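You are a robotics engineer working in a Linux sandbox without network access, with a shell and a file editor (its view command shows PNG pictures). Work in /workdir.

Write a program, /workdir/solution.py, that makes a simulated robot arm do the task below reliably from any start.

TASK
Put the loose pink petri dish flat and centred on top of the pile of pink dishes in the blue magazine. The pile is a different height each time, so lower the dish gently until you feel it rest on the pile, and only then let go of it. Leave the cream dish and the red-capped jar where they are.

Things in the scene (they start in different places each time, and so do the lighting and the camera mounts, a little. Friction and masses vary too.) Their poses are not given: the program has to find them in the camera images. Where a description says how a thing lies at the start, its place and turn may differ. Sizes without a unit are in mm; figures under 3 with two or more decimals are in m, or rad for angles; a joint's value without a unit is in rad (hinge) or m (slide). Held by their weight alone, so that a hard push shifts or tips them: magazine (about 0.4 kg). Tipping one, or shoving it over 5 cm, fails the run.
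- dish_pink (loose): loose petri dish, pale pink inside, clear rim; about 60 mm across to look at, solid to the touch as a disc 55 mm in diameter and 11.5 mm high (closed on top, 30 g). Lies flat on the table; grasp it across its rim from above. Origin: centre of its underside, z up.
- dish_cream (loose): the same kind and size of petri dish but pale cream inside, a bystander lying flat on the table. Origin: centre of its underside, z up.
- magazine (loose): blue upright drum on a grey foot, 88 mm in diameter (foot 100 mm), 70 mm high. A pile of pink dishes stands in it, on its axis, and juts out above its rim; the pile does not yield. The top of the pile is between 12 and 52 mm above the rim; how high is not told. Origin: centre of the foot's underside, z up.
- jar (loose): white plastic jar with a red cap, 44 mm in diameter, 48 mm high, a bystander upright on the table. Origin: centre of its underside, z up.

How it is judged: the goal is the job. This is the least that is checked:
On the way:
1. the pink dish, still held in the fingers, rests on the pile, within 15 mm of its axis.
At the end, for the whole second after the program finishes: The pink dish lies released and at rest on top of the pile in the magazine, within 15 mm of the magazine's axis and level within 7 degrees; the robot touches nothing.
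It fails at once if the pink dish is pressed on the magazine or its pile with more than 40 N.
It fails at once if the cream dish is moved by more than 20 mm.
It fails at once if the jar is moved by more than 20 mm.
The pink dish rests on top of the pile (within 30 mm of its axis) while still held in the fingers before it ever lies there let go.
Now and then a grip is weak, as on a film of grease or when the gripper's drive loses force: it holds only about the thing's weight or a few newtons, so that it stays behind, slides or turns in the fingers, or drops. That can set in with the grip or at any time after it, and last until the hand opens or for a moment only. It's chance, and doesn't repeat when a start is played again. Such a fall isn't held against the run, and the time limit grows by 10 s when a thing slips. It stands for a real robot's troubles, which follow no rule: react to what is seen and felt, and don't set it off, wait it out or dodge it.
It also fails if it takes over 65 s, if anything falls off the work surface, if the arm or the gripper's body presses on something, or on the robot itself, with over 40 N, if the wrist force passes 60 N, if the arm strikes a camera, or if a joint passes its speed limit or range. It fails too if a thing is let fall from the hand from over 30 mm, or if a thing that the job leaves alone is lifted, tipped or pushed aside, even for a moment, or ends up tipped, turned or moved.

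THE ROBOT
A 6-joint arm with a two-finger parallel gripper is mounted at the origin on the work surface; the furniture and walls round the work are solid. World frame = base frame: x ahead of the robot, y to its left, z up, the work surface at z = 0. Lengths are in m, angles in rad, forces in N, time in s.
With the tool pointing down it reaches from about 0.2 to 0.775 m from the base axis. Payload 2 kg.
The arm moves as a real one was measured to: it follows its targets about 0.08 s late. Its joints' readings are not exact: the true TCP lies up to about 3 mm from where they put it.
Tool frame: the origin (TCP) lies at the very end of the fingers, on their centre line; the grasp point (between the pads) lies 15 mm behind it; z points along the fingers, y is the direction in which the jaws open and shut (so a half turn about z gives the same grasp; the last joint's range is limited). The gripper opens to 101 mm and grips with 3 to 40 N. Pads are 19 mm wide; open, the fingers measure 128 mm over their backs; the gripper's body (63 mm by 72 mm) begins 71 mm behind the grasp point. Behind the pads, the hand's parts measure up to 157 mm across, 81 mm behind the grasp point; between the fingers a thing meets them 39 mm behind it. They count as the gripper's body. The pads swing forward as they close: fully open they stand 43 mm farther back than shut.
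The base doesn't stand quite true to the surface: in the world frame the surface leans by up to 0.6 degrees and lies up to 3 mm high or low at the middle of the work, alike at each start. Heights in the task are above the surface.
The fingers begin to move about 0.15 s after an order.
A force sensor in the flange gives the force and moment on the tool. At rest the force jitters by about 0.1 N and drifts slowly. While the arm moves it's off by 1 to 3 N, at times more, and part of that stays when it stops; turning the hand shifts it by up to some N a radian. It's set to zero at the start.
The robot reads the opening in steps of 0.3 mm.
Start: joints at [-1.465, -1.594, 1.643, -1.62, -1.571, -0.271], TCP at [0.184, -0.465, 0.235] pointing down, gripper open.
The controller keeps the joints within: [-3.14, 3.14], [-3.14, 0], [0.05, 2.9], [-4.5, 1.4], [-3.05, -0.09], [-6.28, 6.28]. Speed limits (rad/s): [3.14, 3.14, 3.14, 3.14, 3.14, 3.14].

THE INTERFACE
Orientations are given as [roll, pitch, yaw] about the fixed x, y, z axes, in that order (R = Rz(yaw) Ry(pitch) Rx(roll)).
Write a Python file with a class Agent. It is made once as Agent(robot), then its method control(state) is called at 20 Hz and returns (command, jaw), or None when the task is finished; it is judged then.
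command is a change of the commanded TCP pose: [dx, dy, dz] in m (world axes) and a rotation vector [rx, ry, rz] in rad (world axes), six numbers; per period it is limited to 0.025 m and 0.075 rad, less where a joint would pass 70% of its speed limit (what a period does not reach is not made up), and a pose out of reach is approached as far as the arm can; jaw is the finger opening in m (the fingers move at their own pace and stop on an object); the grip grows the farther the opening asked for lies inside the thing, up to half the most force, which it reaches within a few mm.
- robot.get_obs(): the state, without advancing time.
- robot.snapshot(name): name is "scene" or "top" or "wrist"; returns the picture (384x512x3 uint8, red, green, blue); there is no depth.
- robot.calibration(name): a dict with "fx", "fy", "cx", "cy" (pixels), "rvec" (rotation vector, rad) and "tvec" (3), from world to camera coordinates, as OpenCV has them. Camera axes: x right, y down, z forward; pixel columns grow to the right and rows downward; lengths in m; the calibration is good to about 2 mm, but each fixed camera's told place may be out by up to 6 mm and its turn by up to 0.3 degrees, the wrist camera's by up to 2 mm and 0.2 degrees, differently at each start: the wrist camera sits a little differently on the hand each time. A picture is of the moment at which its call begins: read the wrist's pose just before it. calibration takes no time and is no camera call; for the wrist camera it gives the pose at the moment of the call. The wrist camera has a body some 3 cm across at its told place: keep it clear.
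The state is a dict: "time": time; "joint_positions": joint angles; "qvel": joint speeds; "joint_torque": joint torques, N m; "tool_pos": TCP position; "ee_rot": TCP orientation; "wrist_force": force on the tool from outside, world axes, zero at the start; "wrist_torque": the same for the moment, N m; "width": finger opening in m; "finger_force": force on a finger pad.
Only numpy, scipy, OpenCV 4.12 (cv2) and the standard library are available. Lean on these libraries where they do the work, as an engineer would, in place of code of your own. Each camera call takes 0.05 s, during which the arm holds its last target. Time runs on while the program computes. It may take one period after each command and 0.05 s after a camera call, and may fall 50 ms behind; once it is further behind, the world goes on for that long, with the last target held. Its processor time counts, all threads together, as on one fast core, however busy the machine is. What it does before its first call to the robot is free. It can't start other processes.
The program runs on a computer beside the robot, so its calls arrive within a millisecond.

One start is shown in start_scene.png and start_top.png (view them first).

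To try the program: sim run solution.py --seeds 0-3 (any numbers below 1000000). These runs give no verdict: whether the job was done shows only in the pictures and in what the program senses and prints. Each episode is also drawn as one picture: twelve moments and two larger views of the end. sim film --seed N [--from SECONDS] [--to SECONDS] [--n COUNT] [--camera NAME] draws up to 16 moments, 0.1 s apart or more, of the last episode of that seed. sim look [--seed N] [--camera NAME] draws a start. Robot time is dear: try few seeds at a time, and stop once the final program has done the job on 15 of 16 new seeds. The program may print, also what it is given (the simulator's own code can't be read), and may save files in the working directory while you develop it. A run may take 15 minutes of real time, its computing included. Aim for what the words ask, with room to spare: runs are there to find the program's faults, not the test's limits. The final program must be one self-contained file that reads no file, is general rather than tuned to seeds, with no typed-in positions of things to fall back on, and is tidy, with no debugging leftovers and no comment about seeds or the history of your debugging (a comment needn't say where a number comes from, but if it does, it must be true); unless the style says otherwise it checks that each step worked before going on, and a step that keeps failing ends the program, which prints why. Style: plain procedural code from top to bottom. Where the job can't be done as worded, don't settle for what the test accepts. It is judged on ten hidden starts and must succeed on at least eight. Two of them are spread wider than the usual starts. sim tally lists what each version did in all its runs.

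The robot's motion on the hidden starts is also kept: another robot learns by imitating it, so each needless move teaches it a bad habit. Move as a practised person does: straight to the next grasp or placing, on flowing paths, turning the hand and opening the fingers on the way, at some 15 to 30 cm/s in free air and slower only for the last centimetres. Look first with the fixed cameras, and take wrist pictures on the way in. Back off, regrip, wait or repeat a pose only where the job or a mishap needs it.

View /workdir/start_scene.png

View /workdir/start_top.png

```bash
cd /workdir; ls -la; sim --help; sim run --help; sim look --help; sim film --help; nproc; python3 -c "import cv2,scipy,numpy;print(cv2.__version__,scipy.__version__,numpy.__version__)"
```

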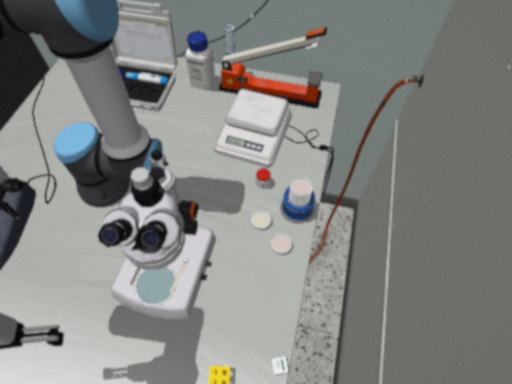

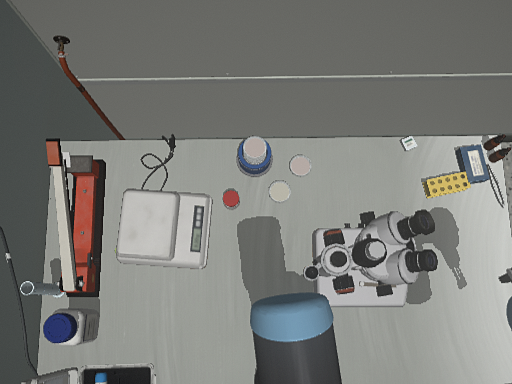

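```text
total 524
drwxr-xr-x  3 agent agent   4096 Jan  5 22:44 .
drwxr-xr-x 23 root  root    4096 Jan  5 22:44 ..
drwxr-xr-x  2 agent agent   4096 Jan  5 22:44 pics
-rw-r--r--  1 agent agent 268312 Jan  1  1970 start_scene.png
-rw-r--r--  1 agent agent 253034 Jan  1  1970 start_top.png
usage: sim [-h] {run,look,film,tally} ...

positional arguments:
  {run,look,film,tally}

options:
  -h, --help            show this help message and exit
usage: sim run [-h] [--seeds SEEDS] [--film] program

positional arguments:
  program

options:
  -h, --help     show this help message and exit
  --seeds SEEDS
  --film
usage: sim look [-h] [--seed SEED] [--camera CAMERA]

options:
  -h, --help       show this help message and exit
  --seed SEED
  --camera CAMERA
usage: sim film [-h] [--seed SEED] [--from START] [--to STOP] [--n N]
                [--camera CAMERA]

options:
  -h, --help       show this help message and exit
  --seed SEED
  --from START
  --to STOP
  --n N
  --camera CAMERA
4
4.12.0 1.16.1 2.3.5
```

```bash
cd /workdir; mkdir -p data; cat > grab.py <<'E'
import numpy as np, cv2, pickle, time, os
class Agent:
    def __init__(s, robot):
        s.r=robot
    def control(s, st):
        d={'st':st}
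        for n in ('scene','top','wrist'):
            d[n]=(s.r.calibration(n), s.r.snapshot(n))
        k=len(os.listdir('/workdir/data'))
        pickle.dump(d,open('/workdir/data/s_%d.pkl'%time.time_ns(),'wb'))
        print(st)
        for n in ('scene','top','wrist'): print(n,d[n][0])
        return None
E
sim run grab.py --seeds 0-1; ls data pics; sim look --seed 2; sim look --seed 2 --camera top
```

```text
seed 0: ran (1.45 s)
  peaks (forces smoothed over 0.04 s; joint_speed as a share of its limit): {'wrist_N': 0.02, 'joint_speed': 0.0}
  printed:
    {'time': 0.0, 'joint_positions': array([-1.465296, -1.5939  ,  1.6434  , -1.6203  , -1.5708  , -0.271308]), 'qvel': array([ 3.46755543e-04, -3.10109796e-04, -1.43295365e-03, -6.37904801e-04,
           -1.04913923e-03, -7.23496644e-05]), 'joint_torque': array([ 2.35615090e-03, -2.17647051e+01, -2.24852967e+01, -2.43171400e+00,
           -1.54933083e-02,  1.72073586e-02]), 'tool_pos': array([ 0.18397933, -0.46491391,  0.23499387]), 'ee_rot': array([ 3.14158813e+00, -2.55445470e-06, -1.19398800e+00]), 'wrist_force': array([0., 0., 0.]), 'wrist_torque': array([-8.06386705e-05, -1.13461186e-03,  6.86338511e-04]), 'finger_force': 0.0, 'width': 0.10082}
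    scene {'fx': 363.7880340962457, 'fy': 363.7880340962457, 'cx': 252.3586456717159, 'cy': 195.14548993567527, 'rvec': array([ 2.5437046 ,  0.2713025 , -0.09892857]), 'tvec': array([-0.44411389,  0.00361088,  1.11357193])}
    top {'fx': 503.8559150620023, 'fy': 503.8559150620023, 'cx': 250.59569326091938, 'cy': 196.79423137758732, 'rvec': array([ 2.12389272, -2.11700298,  0.21757005]), 'tvec': array([0.09736664, 0.46736547, 1.25809635])}
    wrist {'fx': 421.86015865093384, 'fy': 421.86015865093384, 'cx': 255.03511151509252, 'cy': 191.41975658196097, 'rvec': array([-0.56532037,  2.96263516,  0.57200686]), 'tvec': array([-0.02067775,  0.39056513,  0.59588072])}
seed 1: ran (1.45 s)
  peaks (forces smoothed over 0.04 s; joint_speed as a share of its limit): {'wrist_N': 0.02, 'joint_speed': 0.0}
  printed:
    {'time': 0.0, 'joint_positions': array([-1.465296, -1.5939  ,  1.6434  , -1.6203  , -1.5708  , -0.271296]), 'qvel': array([-7.08217605e-04,  4.33572697e-04, -1.20794606e-03, -6.64660960e-05,
            1.88652174e-03,  1.25878418e-03]), 'joint_torque': array([ 1.16796857e-02, -2.18210845e+01, -2.24640171e+01, -2.42532897e+00,
            3.20173498e-02,  4.00474688e-02]), 'tool_pos': array([ 0.18397933, -0.46491391,  0.23499387]), 'ee_rot': array([ 3.14158813e+00, -2.55450898e-06, -1.19400000e+00]), 'wrist_force': array([0., 0., 0.]), 'wrist_torque': array([0.0131508 , 0.00876669, 0.00495536]), 'finger_force': 0.0, 'width': 0.10082}
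    scene {'fx': 363.7880340962457, 'fy': 363.7880340962457, 'cx': 252.3586456717159, 'cy': 195.14548993567527, 'rvec': array([ 2.54931738,  0.25557916, -0.0684556 ]), 'tvec': array([-0.49125067,  0.01383027,  1.09613686])}
    top {'fx': 503.8559150620023, 'fy': 503.8559150620023, 'cx': 250.59569326091938, 'cy': 196.79423137758732, 'rvec': array([ 2.11544888, -2.15471882,  0.19590405]), 'tvec': array([0.08990088, 0.43355803, 1.2651741 ])}
    wrist {'fx': 421.86015865093384, 'fy': 421.86015865093384, 'cx': 255.03511151509252, 'cy': 191.41975658196097, 'rvec': array([-0.56532037,  2.96263516,  0.57200686]), 'tvec': array([-0.02067619,  0.39056512,  0.59588139])}
2 run
data:
s_1799213703737180037.pkl
s_1799213703754313315.pkl

pics:
picture: /workdir/pics/look_1.png
picture: /workdir/pics/look_2.png
```

```bash
cd /workdir; for s in 3 4 5 6 7 8 9 10; do sim look --seed $s --camera top; done; sim look --seed 2 --camera wrist; python3 -c "
import cv2,numpy as np
ims=[cv2.imread('pics/look_%d.png'%i) for i in range(2,11)]
print(ims[0].shape)
ims=[cv2.resize(i,(512,384)) for i in ims]
cv2.imwrite('m.png',np.vstack([np.hstack(ims[i:i+3]) for i in (0,3,6)]))"
```

View /workdir/m.png

View /workdir/pics/look_11.png

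```text
picture: /workdir/pics/look_3.png
picture: /workdir/pics/look_4.png
picture: /workdir/pics/look_5.png
picture: /workdir/pics/look_6.png
picture: /workdir/pics/look_7.png
picture: /workdir/pics/look_8.png
picture: /workdir/pics/look_9.png
picture: /workdir/pics/look_10.png
picture: /workdir/pics/look_11.png
(384, 512, 3)
```

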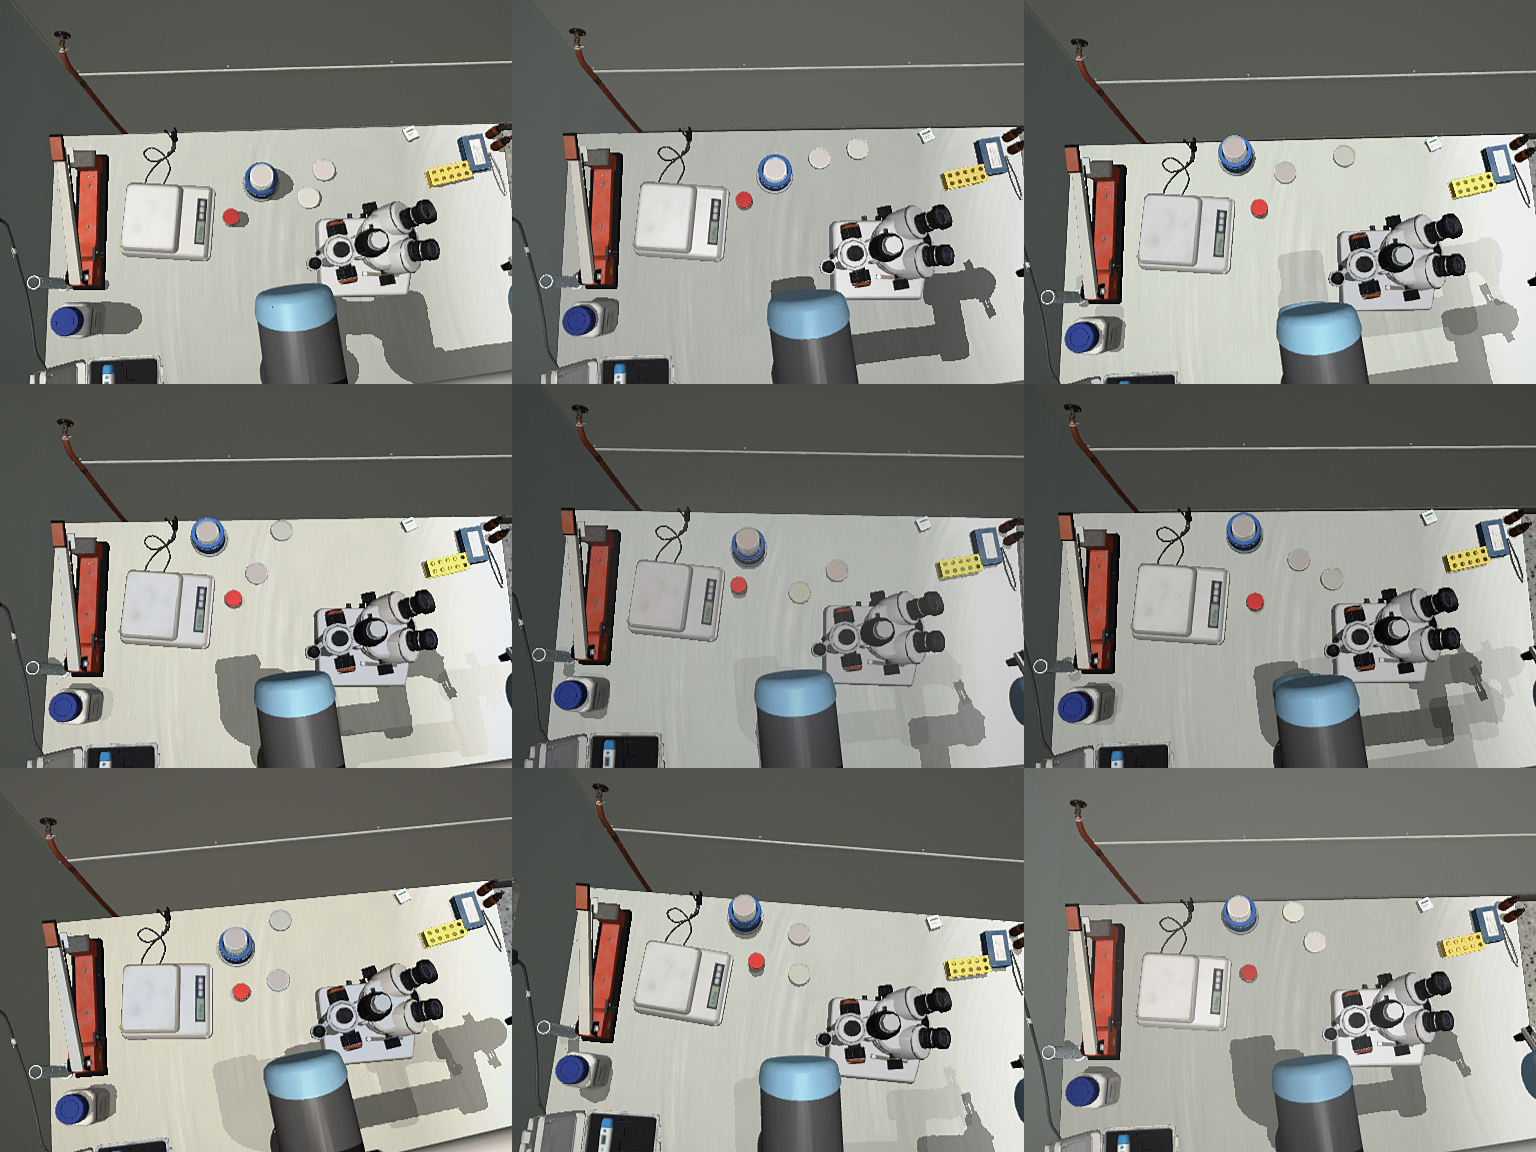

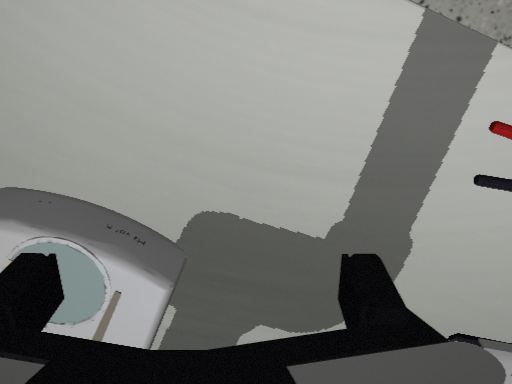

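```bash
cd /workdir; ls -la . data pics; sed -i '/print/d' grab.py; sim run grab.py --seeds 2-11 | grep -c ran; cat > geo.py <<'E'
import pickle,glob,numpy as np,cv2
from scipy.spatial.transform import Rotation as Ro
np.set_printoptions(precision=4,suppress=True)
D=[pickle.load(open(f,'rb')) for f in sorted(glob.glob('data/s_*.pkl'))]
for d in D[:4]:
    for n in('scene','top','wrist'):
        c=d[n][0];R=Ro.from_rotvec(c['rvec']).as_matrix();p=-R.T@c['tvec'];print(n,p,R[2])
    T=Ro.from_euler('xyz',d['st']['ee_rot']).as_matrix()
    print('cam in tool',T.T@(p-d['st']['tool_pos']));print(T.T@R.T)
cv2.imwrite('a.png',cv2.resize(D[0]['scene'][1][:,:,::-1],None,fx=3,fy=3,interpolation=cv2.INTER_CUBIC))
cv2.imwrite('b.png',cv2.resize(D[0]['top'][1][:,:,::-1],None,fx=3,fy=3,interpolation=cv2.INTER_CUBIC))
ims=[d['scene'][1][:,:,::-1] for d in D]
cv2.imwrite('m.png',np.vstack([np.hstack(ims[i:i+3]) for i in (0,3,6)]))
E
python3 geo.py
```

View /workdir/a.png

View /workdir/b.png

View /workdir/m.png

```text
.:
total 3088
drwxr-xr-x  4 agent agent    4096 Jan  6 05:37 .
drwxr-xr-x 23 root  root     4096 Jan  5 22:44 ..
drwxr-xr-x  2 agent agent    4096 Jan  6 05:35 data
-rw-r--r--  1 agent agent     456 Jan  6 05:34 grab.py
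-rw-r--r--  1 agent agent 2614407 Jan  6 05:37 m.png
drwxr-xr-x  2 agent agent    4096 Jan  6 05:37 pics
-rw-r--r--  1 agent agent  268312 Jan  1  1970 start_scene.png
-rw-r--r--  1 agent agent  253034 Jan  1  1970 start_top.png

data:
total 3472
drwxr-xr-x 2 agent agent    4096 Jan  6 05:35 .
drwxr-xr-x 4 agent agent    4096 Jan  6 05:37 ..
-rw-r--r-- 1 agent agent 1770909 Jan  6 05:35 s_1799213703737180037.pkl
-rw-r--r-- 1 agent agent 1770909 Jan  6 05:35 s_1799213703754313315.pkl

pics:
total 2844
drwxr-xr-x 2 agent agent   4096 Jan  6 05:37 .
drwxr-xr-x 4 agent agent   4096 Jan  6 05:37 ..
-rw-r--r-- 1 agent agent 270452 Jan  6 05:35 look_1.png
-rw-r--r-- 1 agent agent 260757 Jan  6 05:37 look_10.png
-rw-r--r-- 1 agent agent 225562 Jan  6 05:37 look_11.png
-rw-r--r-- 1 agent agent 265020 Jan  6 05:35 look_2.png
-rw-r--r-- 1 agent agent 262110 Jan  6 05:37 look_3.png
-rw-r--r-- 1 agent agent 263951 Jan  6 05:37 look_4.png
-rw-r--r-- 1 agent agent 265826 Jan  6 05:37 look_5.png
-rw-r--r-- 1 agent agent 259299 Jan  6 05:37 look_6.png
-rw-r--r-- 1 agent agent 268016 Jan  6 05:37 look_7.png
-rw-r--r-- 1 agent agent 271990 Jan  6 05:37 look_8.png
-rw-r--r-- 1 agent agent 268566 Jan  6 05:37 look_9.png
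10
scene [ 0.5764 -0.5012  0.924 ] [-0.1287  0.5383 -0.8329]
top [0.2108 0.1072 1.3247] [ 0.1965 -0.0064 -0.9805]
wrist [ 0.1963 -0.5508  0.4076] [-0.1377  0.346  -0.9281]
cam in tool [ 0.0844  0.0202 -0.1726]
[[ 0.0004 -0.9281 -0.3724]
 [ 1.      0.0001  0.0007]
 [-0.0006 -0.3724  0.9281]]
scene [ 0.5926 -0.4828  0.9267] [-0.1033  0.539  -0.8359]
top [0.2106 0.0965 1.3202] [ 0.1724 -0.0112 -0.985 ]
wrist [ 0.1963 -0.5508  0.4076] [-0.1377  0.346  -0.9281]
cam in tool [ 0.0844  0.0202 -0.1726]
[[ 0.0004 -0.9281 -0.3724]
 [ 1.      0.0002  0.0007]
 [-0.0006 -0.3724  0.9281]]
scene [ 0.5717 -0.5015  0.9326] [-0.113   0.5314 -0.8395]
top [0.1967 0.0891 1.3491] [ 0.1918 -0.0018 -0.9814]
wrist [ 0.1963 -0.5508  0.4076] [-0.1377  0.346  -0.9281]
cam in tool [ 0.0844  0.0202 -0.1726]
[[ 0.0004 -0.9281 -0.3724]
 [ 1.      0.0002  0.0007]
 [-0.0006 -0.3724  0.9281]]
scene [ 0.5812 -0.4898  0.9368] [-0.1197  0.542  -0.8318]
top [0.212  0.0887 1.3441] [ 0.1794 -0.0018 -0.9838]
wrist [ 0.1963 -0.5508  0.4076] [-0.1377  0.346  -0.9281]
cam in tool [ 0.0844  0.0202 -0.1726]
[[ 0.0004 -0.9281 -0.3724]
 [ 1.      0.0002  0.0007]
 [-0.0006 -0.3724  0.9281]]
```

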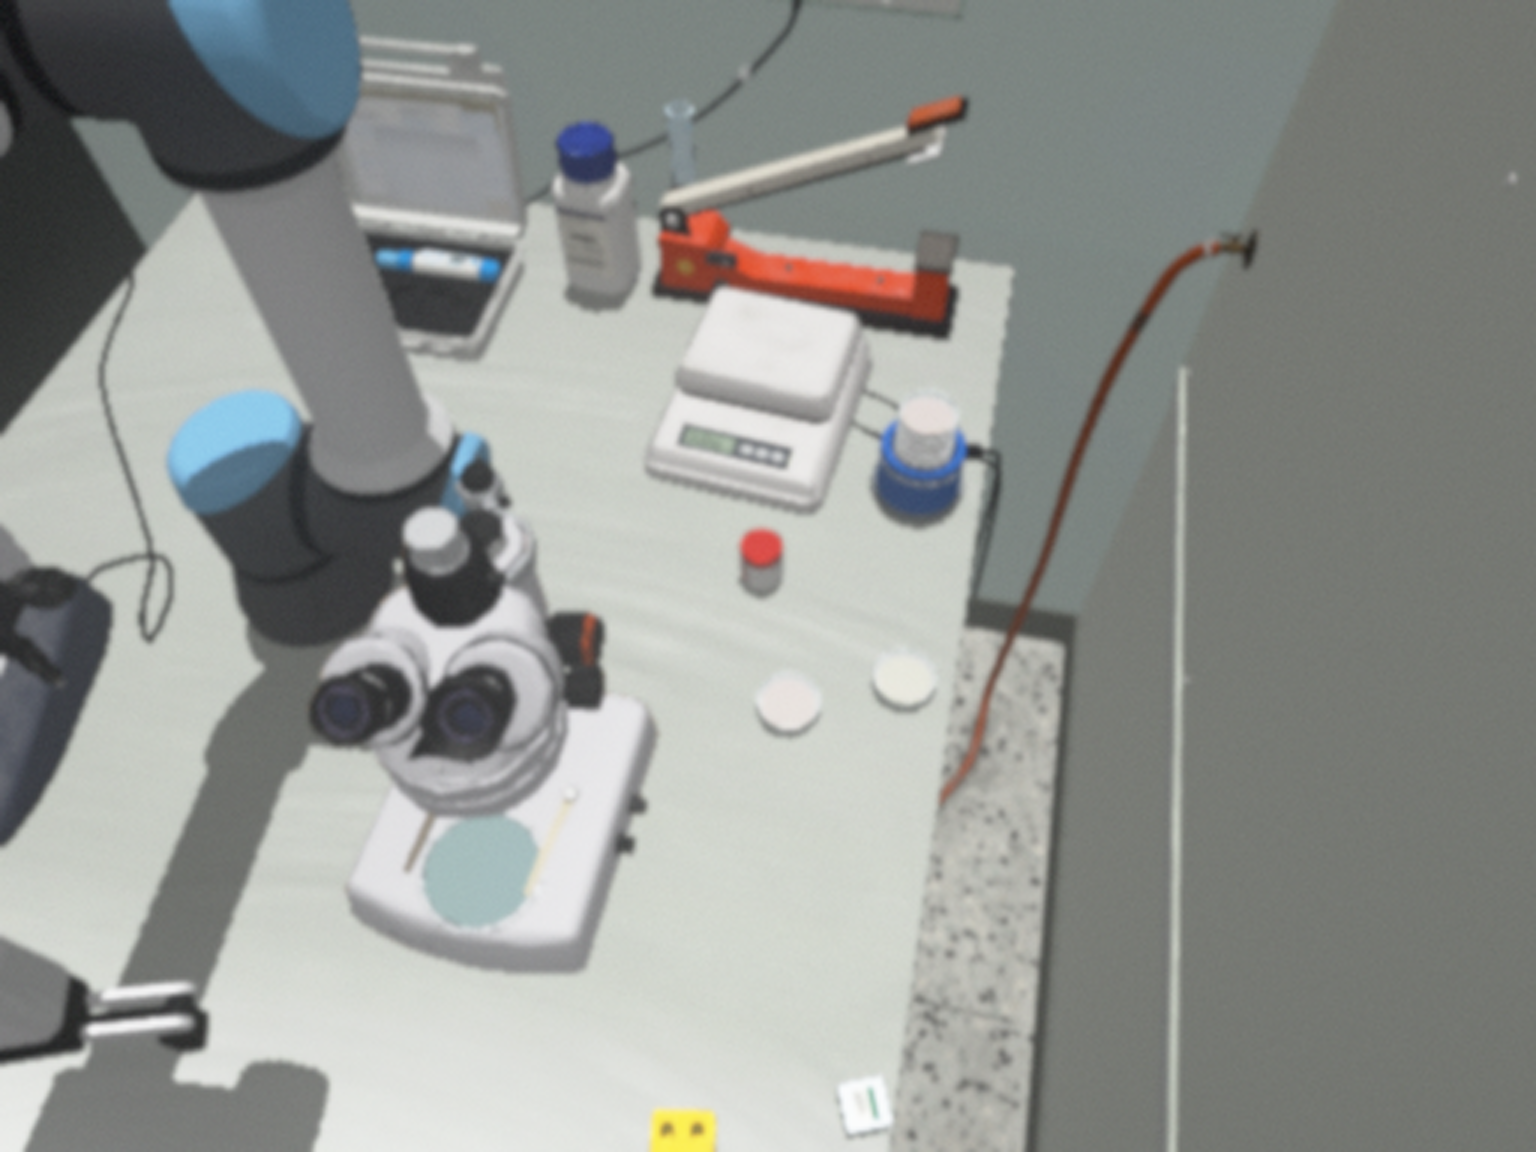

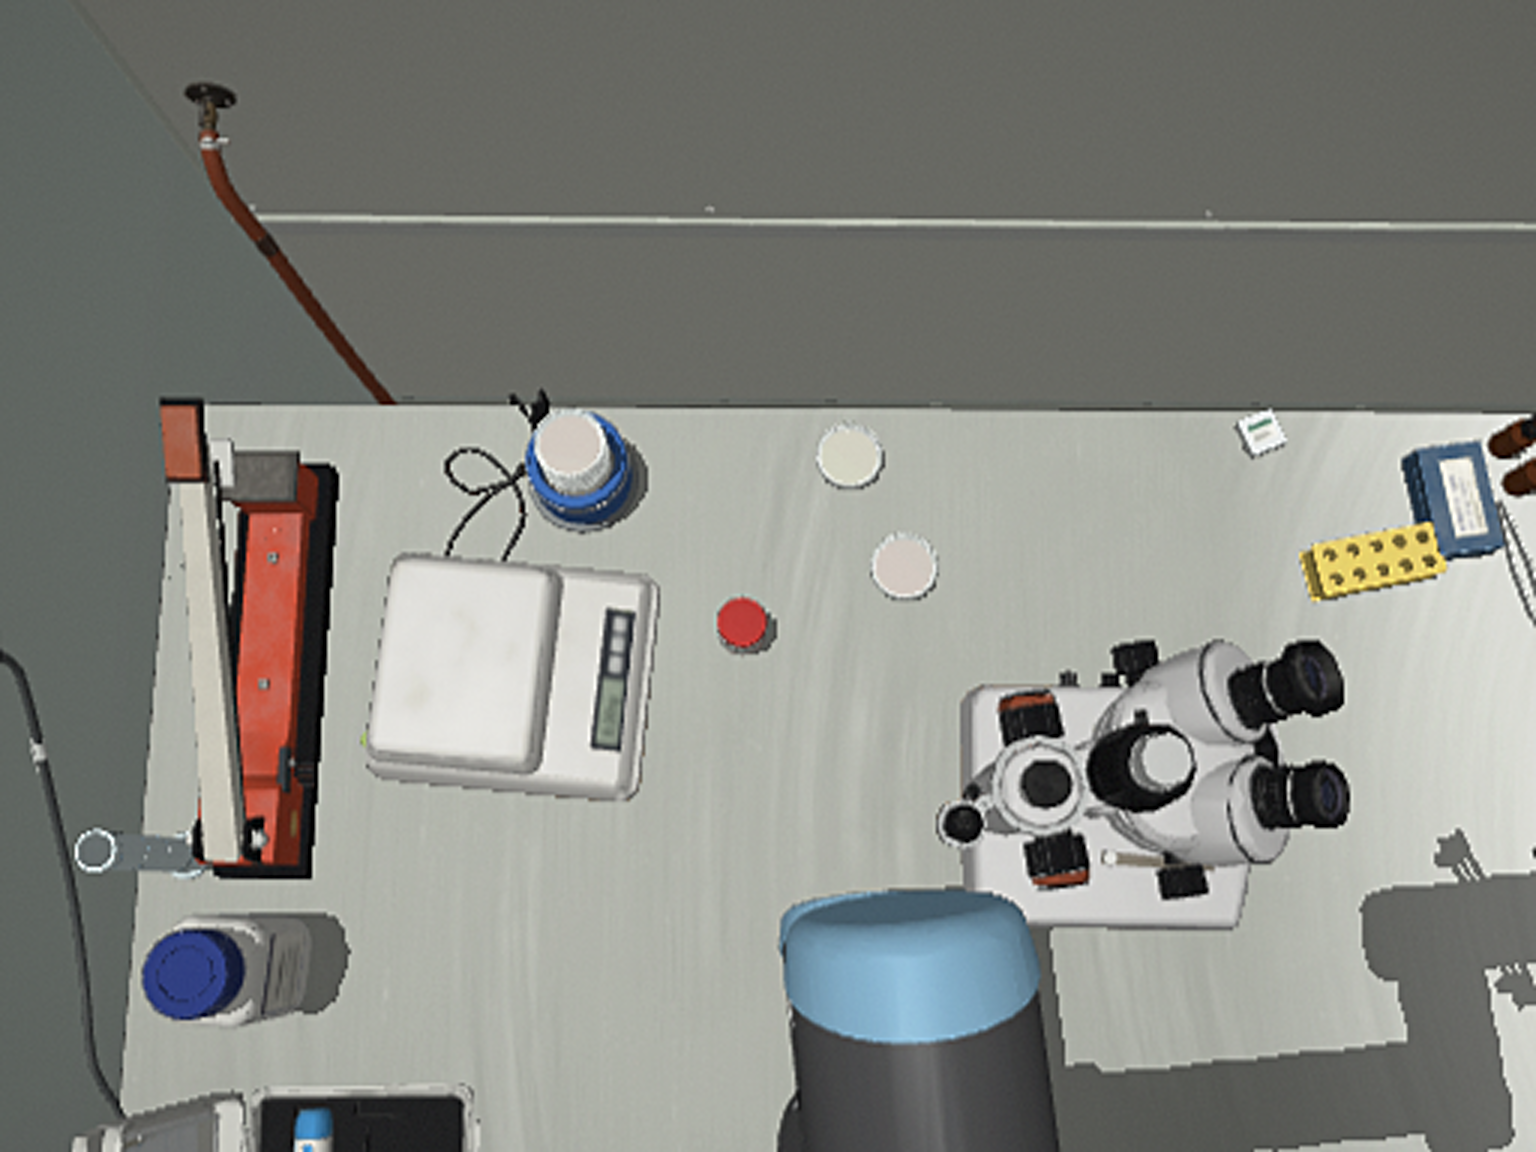

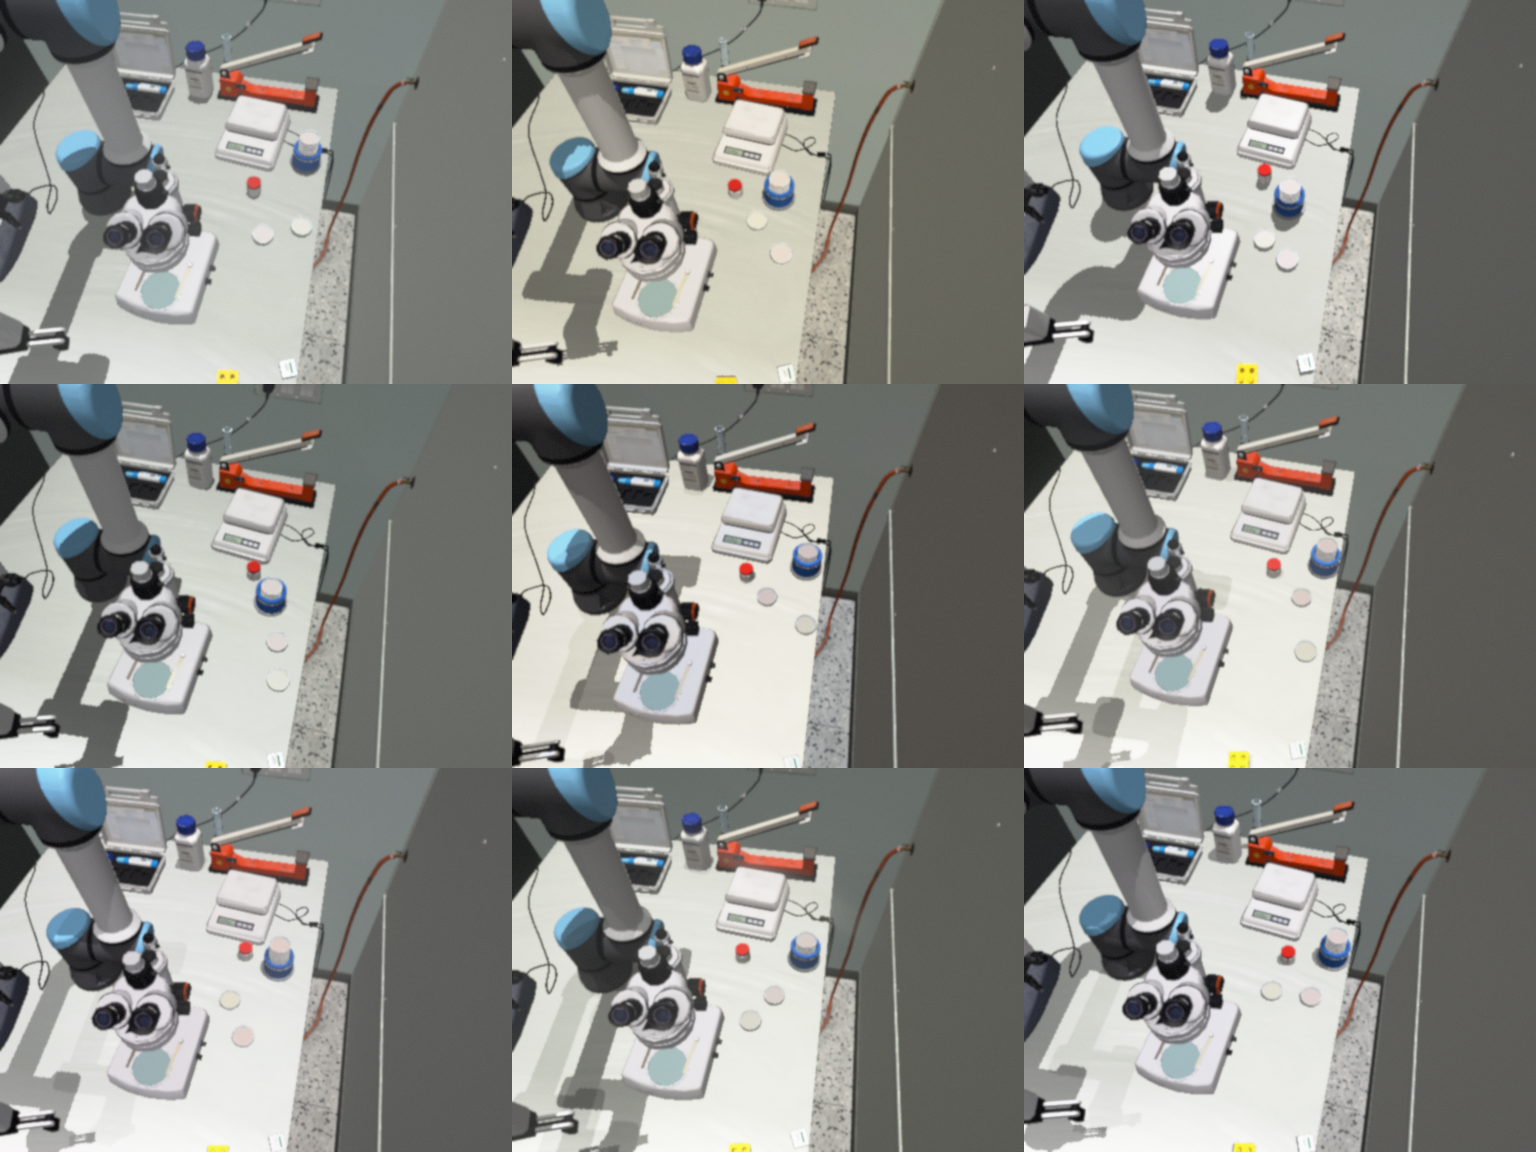

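```bash
cd /workdir; cat > tri.py <<'E'
import pickle,glob,numpy as np,cv2
from scipy.spatial.transform import Rotation as Ro
np.set_printoptions(precision=3,suppress=True)
D=[pickle.load(open(f,'rb')) for f in sorted(glob.glob('data/s_*.pkl'))]
def P(c):
    K=np.array([[c['fx'],0,c['cx']],[0,c['fy'],c['cy']],[0,0,1]]);return K@np.c_[Ro.from_rotvec(c['rvec']).as_matrix(),c['tvec']]
d=D[0];A=P(d['scene'][0]);B=P(d['top'][0])
for n,a,b in [('eyeR',(467,714),(1318,678)),('eyeL',(342,712),(1326,796)),('tube',(432,532),(1165,760)),('post',(478,474),(962,823)),('mid',(482,527),(1048,783)),('knobR',(590,640),(1028,700)),('knob2',(590,685),(1135,655)),('basecorner',(648,705),(972,690)),('basec2',(352,890),(1238,922)),('pink',(788,700),(904,566)),('cream',(904,678),(850,455)),('jar',(761,547),(742,622)),('pile',(928,415),(570,446)),('tap',(1250,248),(210,95)),('wallrail',(1183,370),(255,217)),('tablecorner',(1012,268),(200,403)),('scale',(832,400),(556,572)),('tag',(864,1103),(1260,432))]:
    a=(np.array(a,float)-1)/3;b=(np.array(b,float)-1)/3
    X=cv2.triangulatePoints(A,B,a,b).ravel();X/=X[3];r=A@X;print(n,X[:3],r[:2]/r[2]-a)
# orthophotos
out=[]
for d in D:
    M=P(d['top'][0]); s=.0015
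    G=np.array([[0,-s,.72],[-s,0,.4],[0,0,.0115],[0,0,1]])
    o=cv2.warpPerspective(d['top'][1],M@G,(480,340),flags=cv2.WARP_INVERSE_MAP|cv2.INTER_CUBIC)[:,:,::-1].copy()
    for x in np.arange(.3,.71,.1): cv2.line(o,(0,int((.72-x)/s)),(8,int((.72-x)/s)),(0,0,255));cv2.putText(o,'%.1f'%x,(8,int((.72-x)/s)),0,.4,(0,0,255))
    for y in np.arange(-.3,.41,.1): cv2.line(o,(int((.4-y)/s),0),(int((.4-y)/s),8),(0,0,255));cv2.putText(o,'%.1f'%y,(int((.4-y)/s),20),0,.4,(0,0,255))
    out.append(o)
cv2.imwrite('m.png',np.vstack([np.hstack(out[i:i+3]) for i in (0,3,6,9)]))
E
python3 tri.py
```

View /workdir/m.png

```text
eyeR [ 0.347 -0.261  0.368] [ 0.254 -0.071]
eyeL [ 0.272 -0.267  0.354] [ 2.129 -0.605]
tube [ 0.292 -0.155  0.388] [ 1.511 -0.437]
post [ 0.257 -0.041  0.299] [ 1.005 -0.292]
mid [ 0.283 -0.097  0.313] [ 0.647 -0.186]
knobR [ 0.352 -0.107  0.201] [ 1.717 -0.51 ]
knob2 [ 0.379 -0.174  0.257] [ 0.827 -0.241]
basecorner [ 0.378 -0.086  0.064] [ 1.233 -0.366]
basec2 [ 0.189 -0.298  0.065] [ 0.519 -0.143]
pink [ 0.494 -0.035  0.023] [ 0.915 -0.276]
cream [0.596 0.011 0.021] [ 0.954 -0.293]
jar [0.437 0.107 0.055] [ 0.84  -0.254]
pile [0.573 0.251 0.121] [ 0.366 -0.113]
tap [0.89  0.572 0.119] [ 0.4   -0.131]
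wallrail [ 0.881  0.602 -0.102] [-0.396  0.126]
tablecorner [0.64  0.593 0.03 ] [-0.124  0.039]
scale [0.472 0.262 0.107] [-1.003  0.297]
tag [ 0.618 -0.357  0.024] [ 1.227 -0.366]
```

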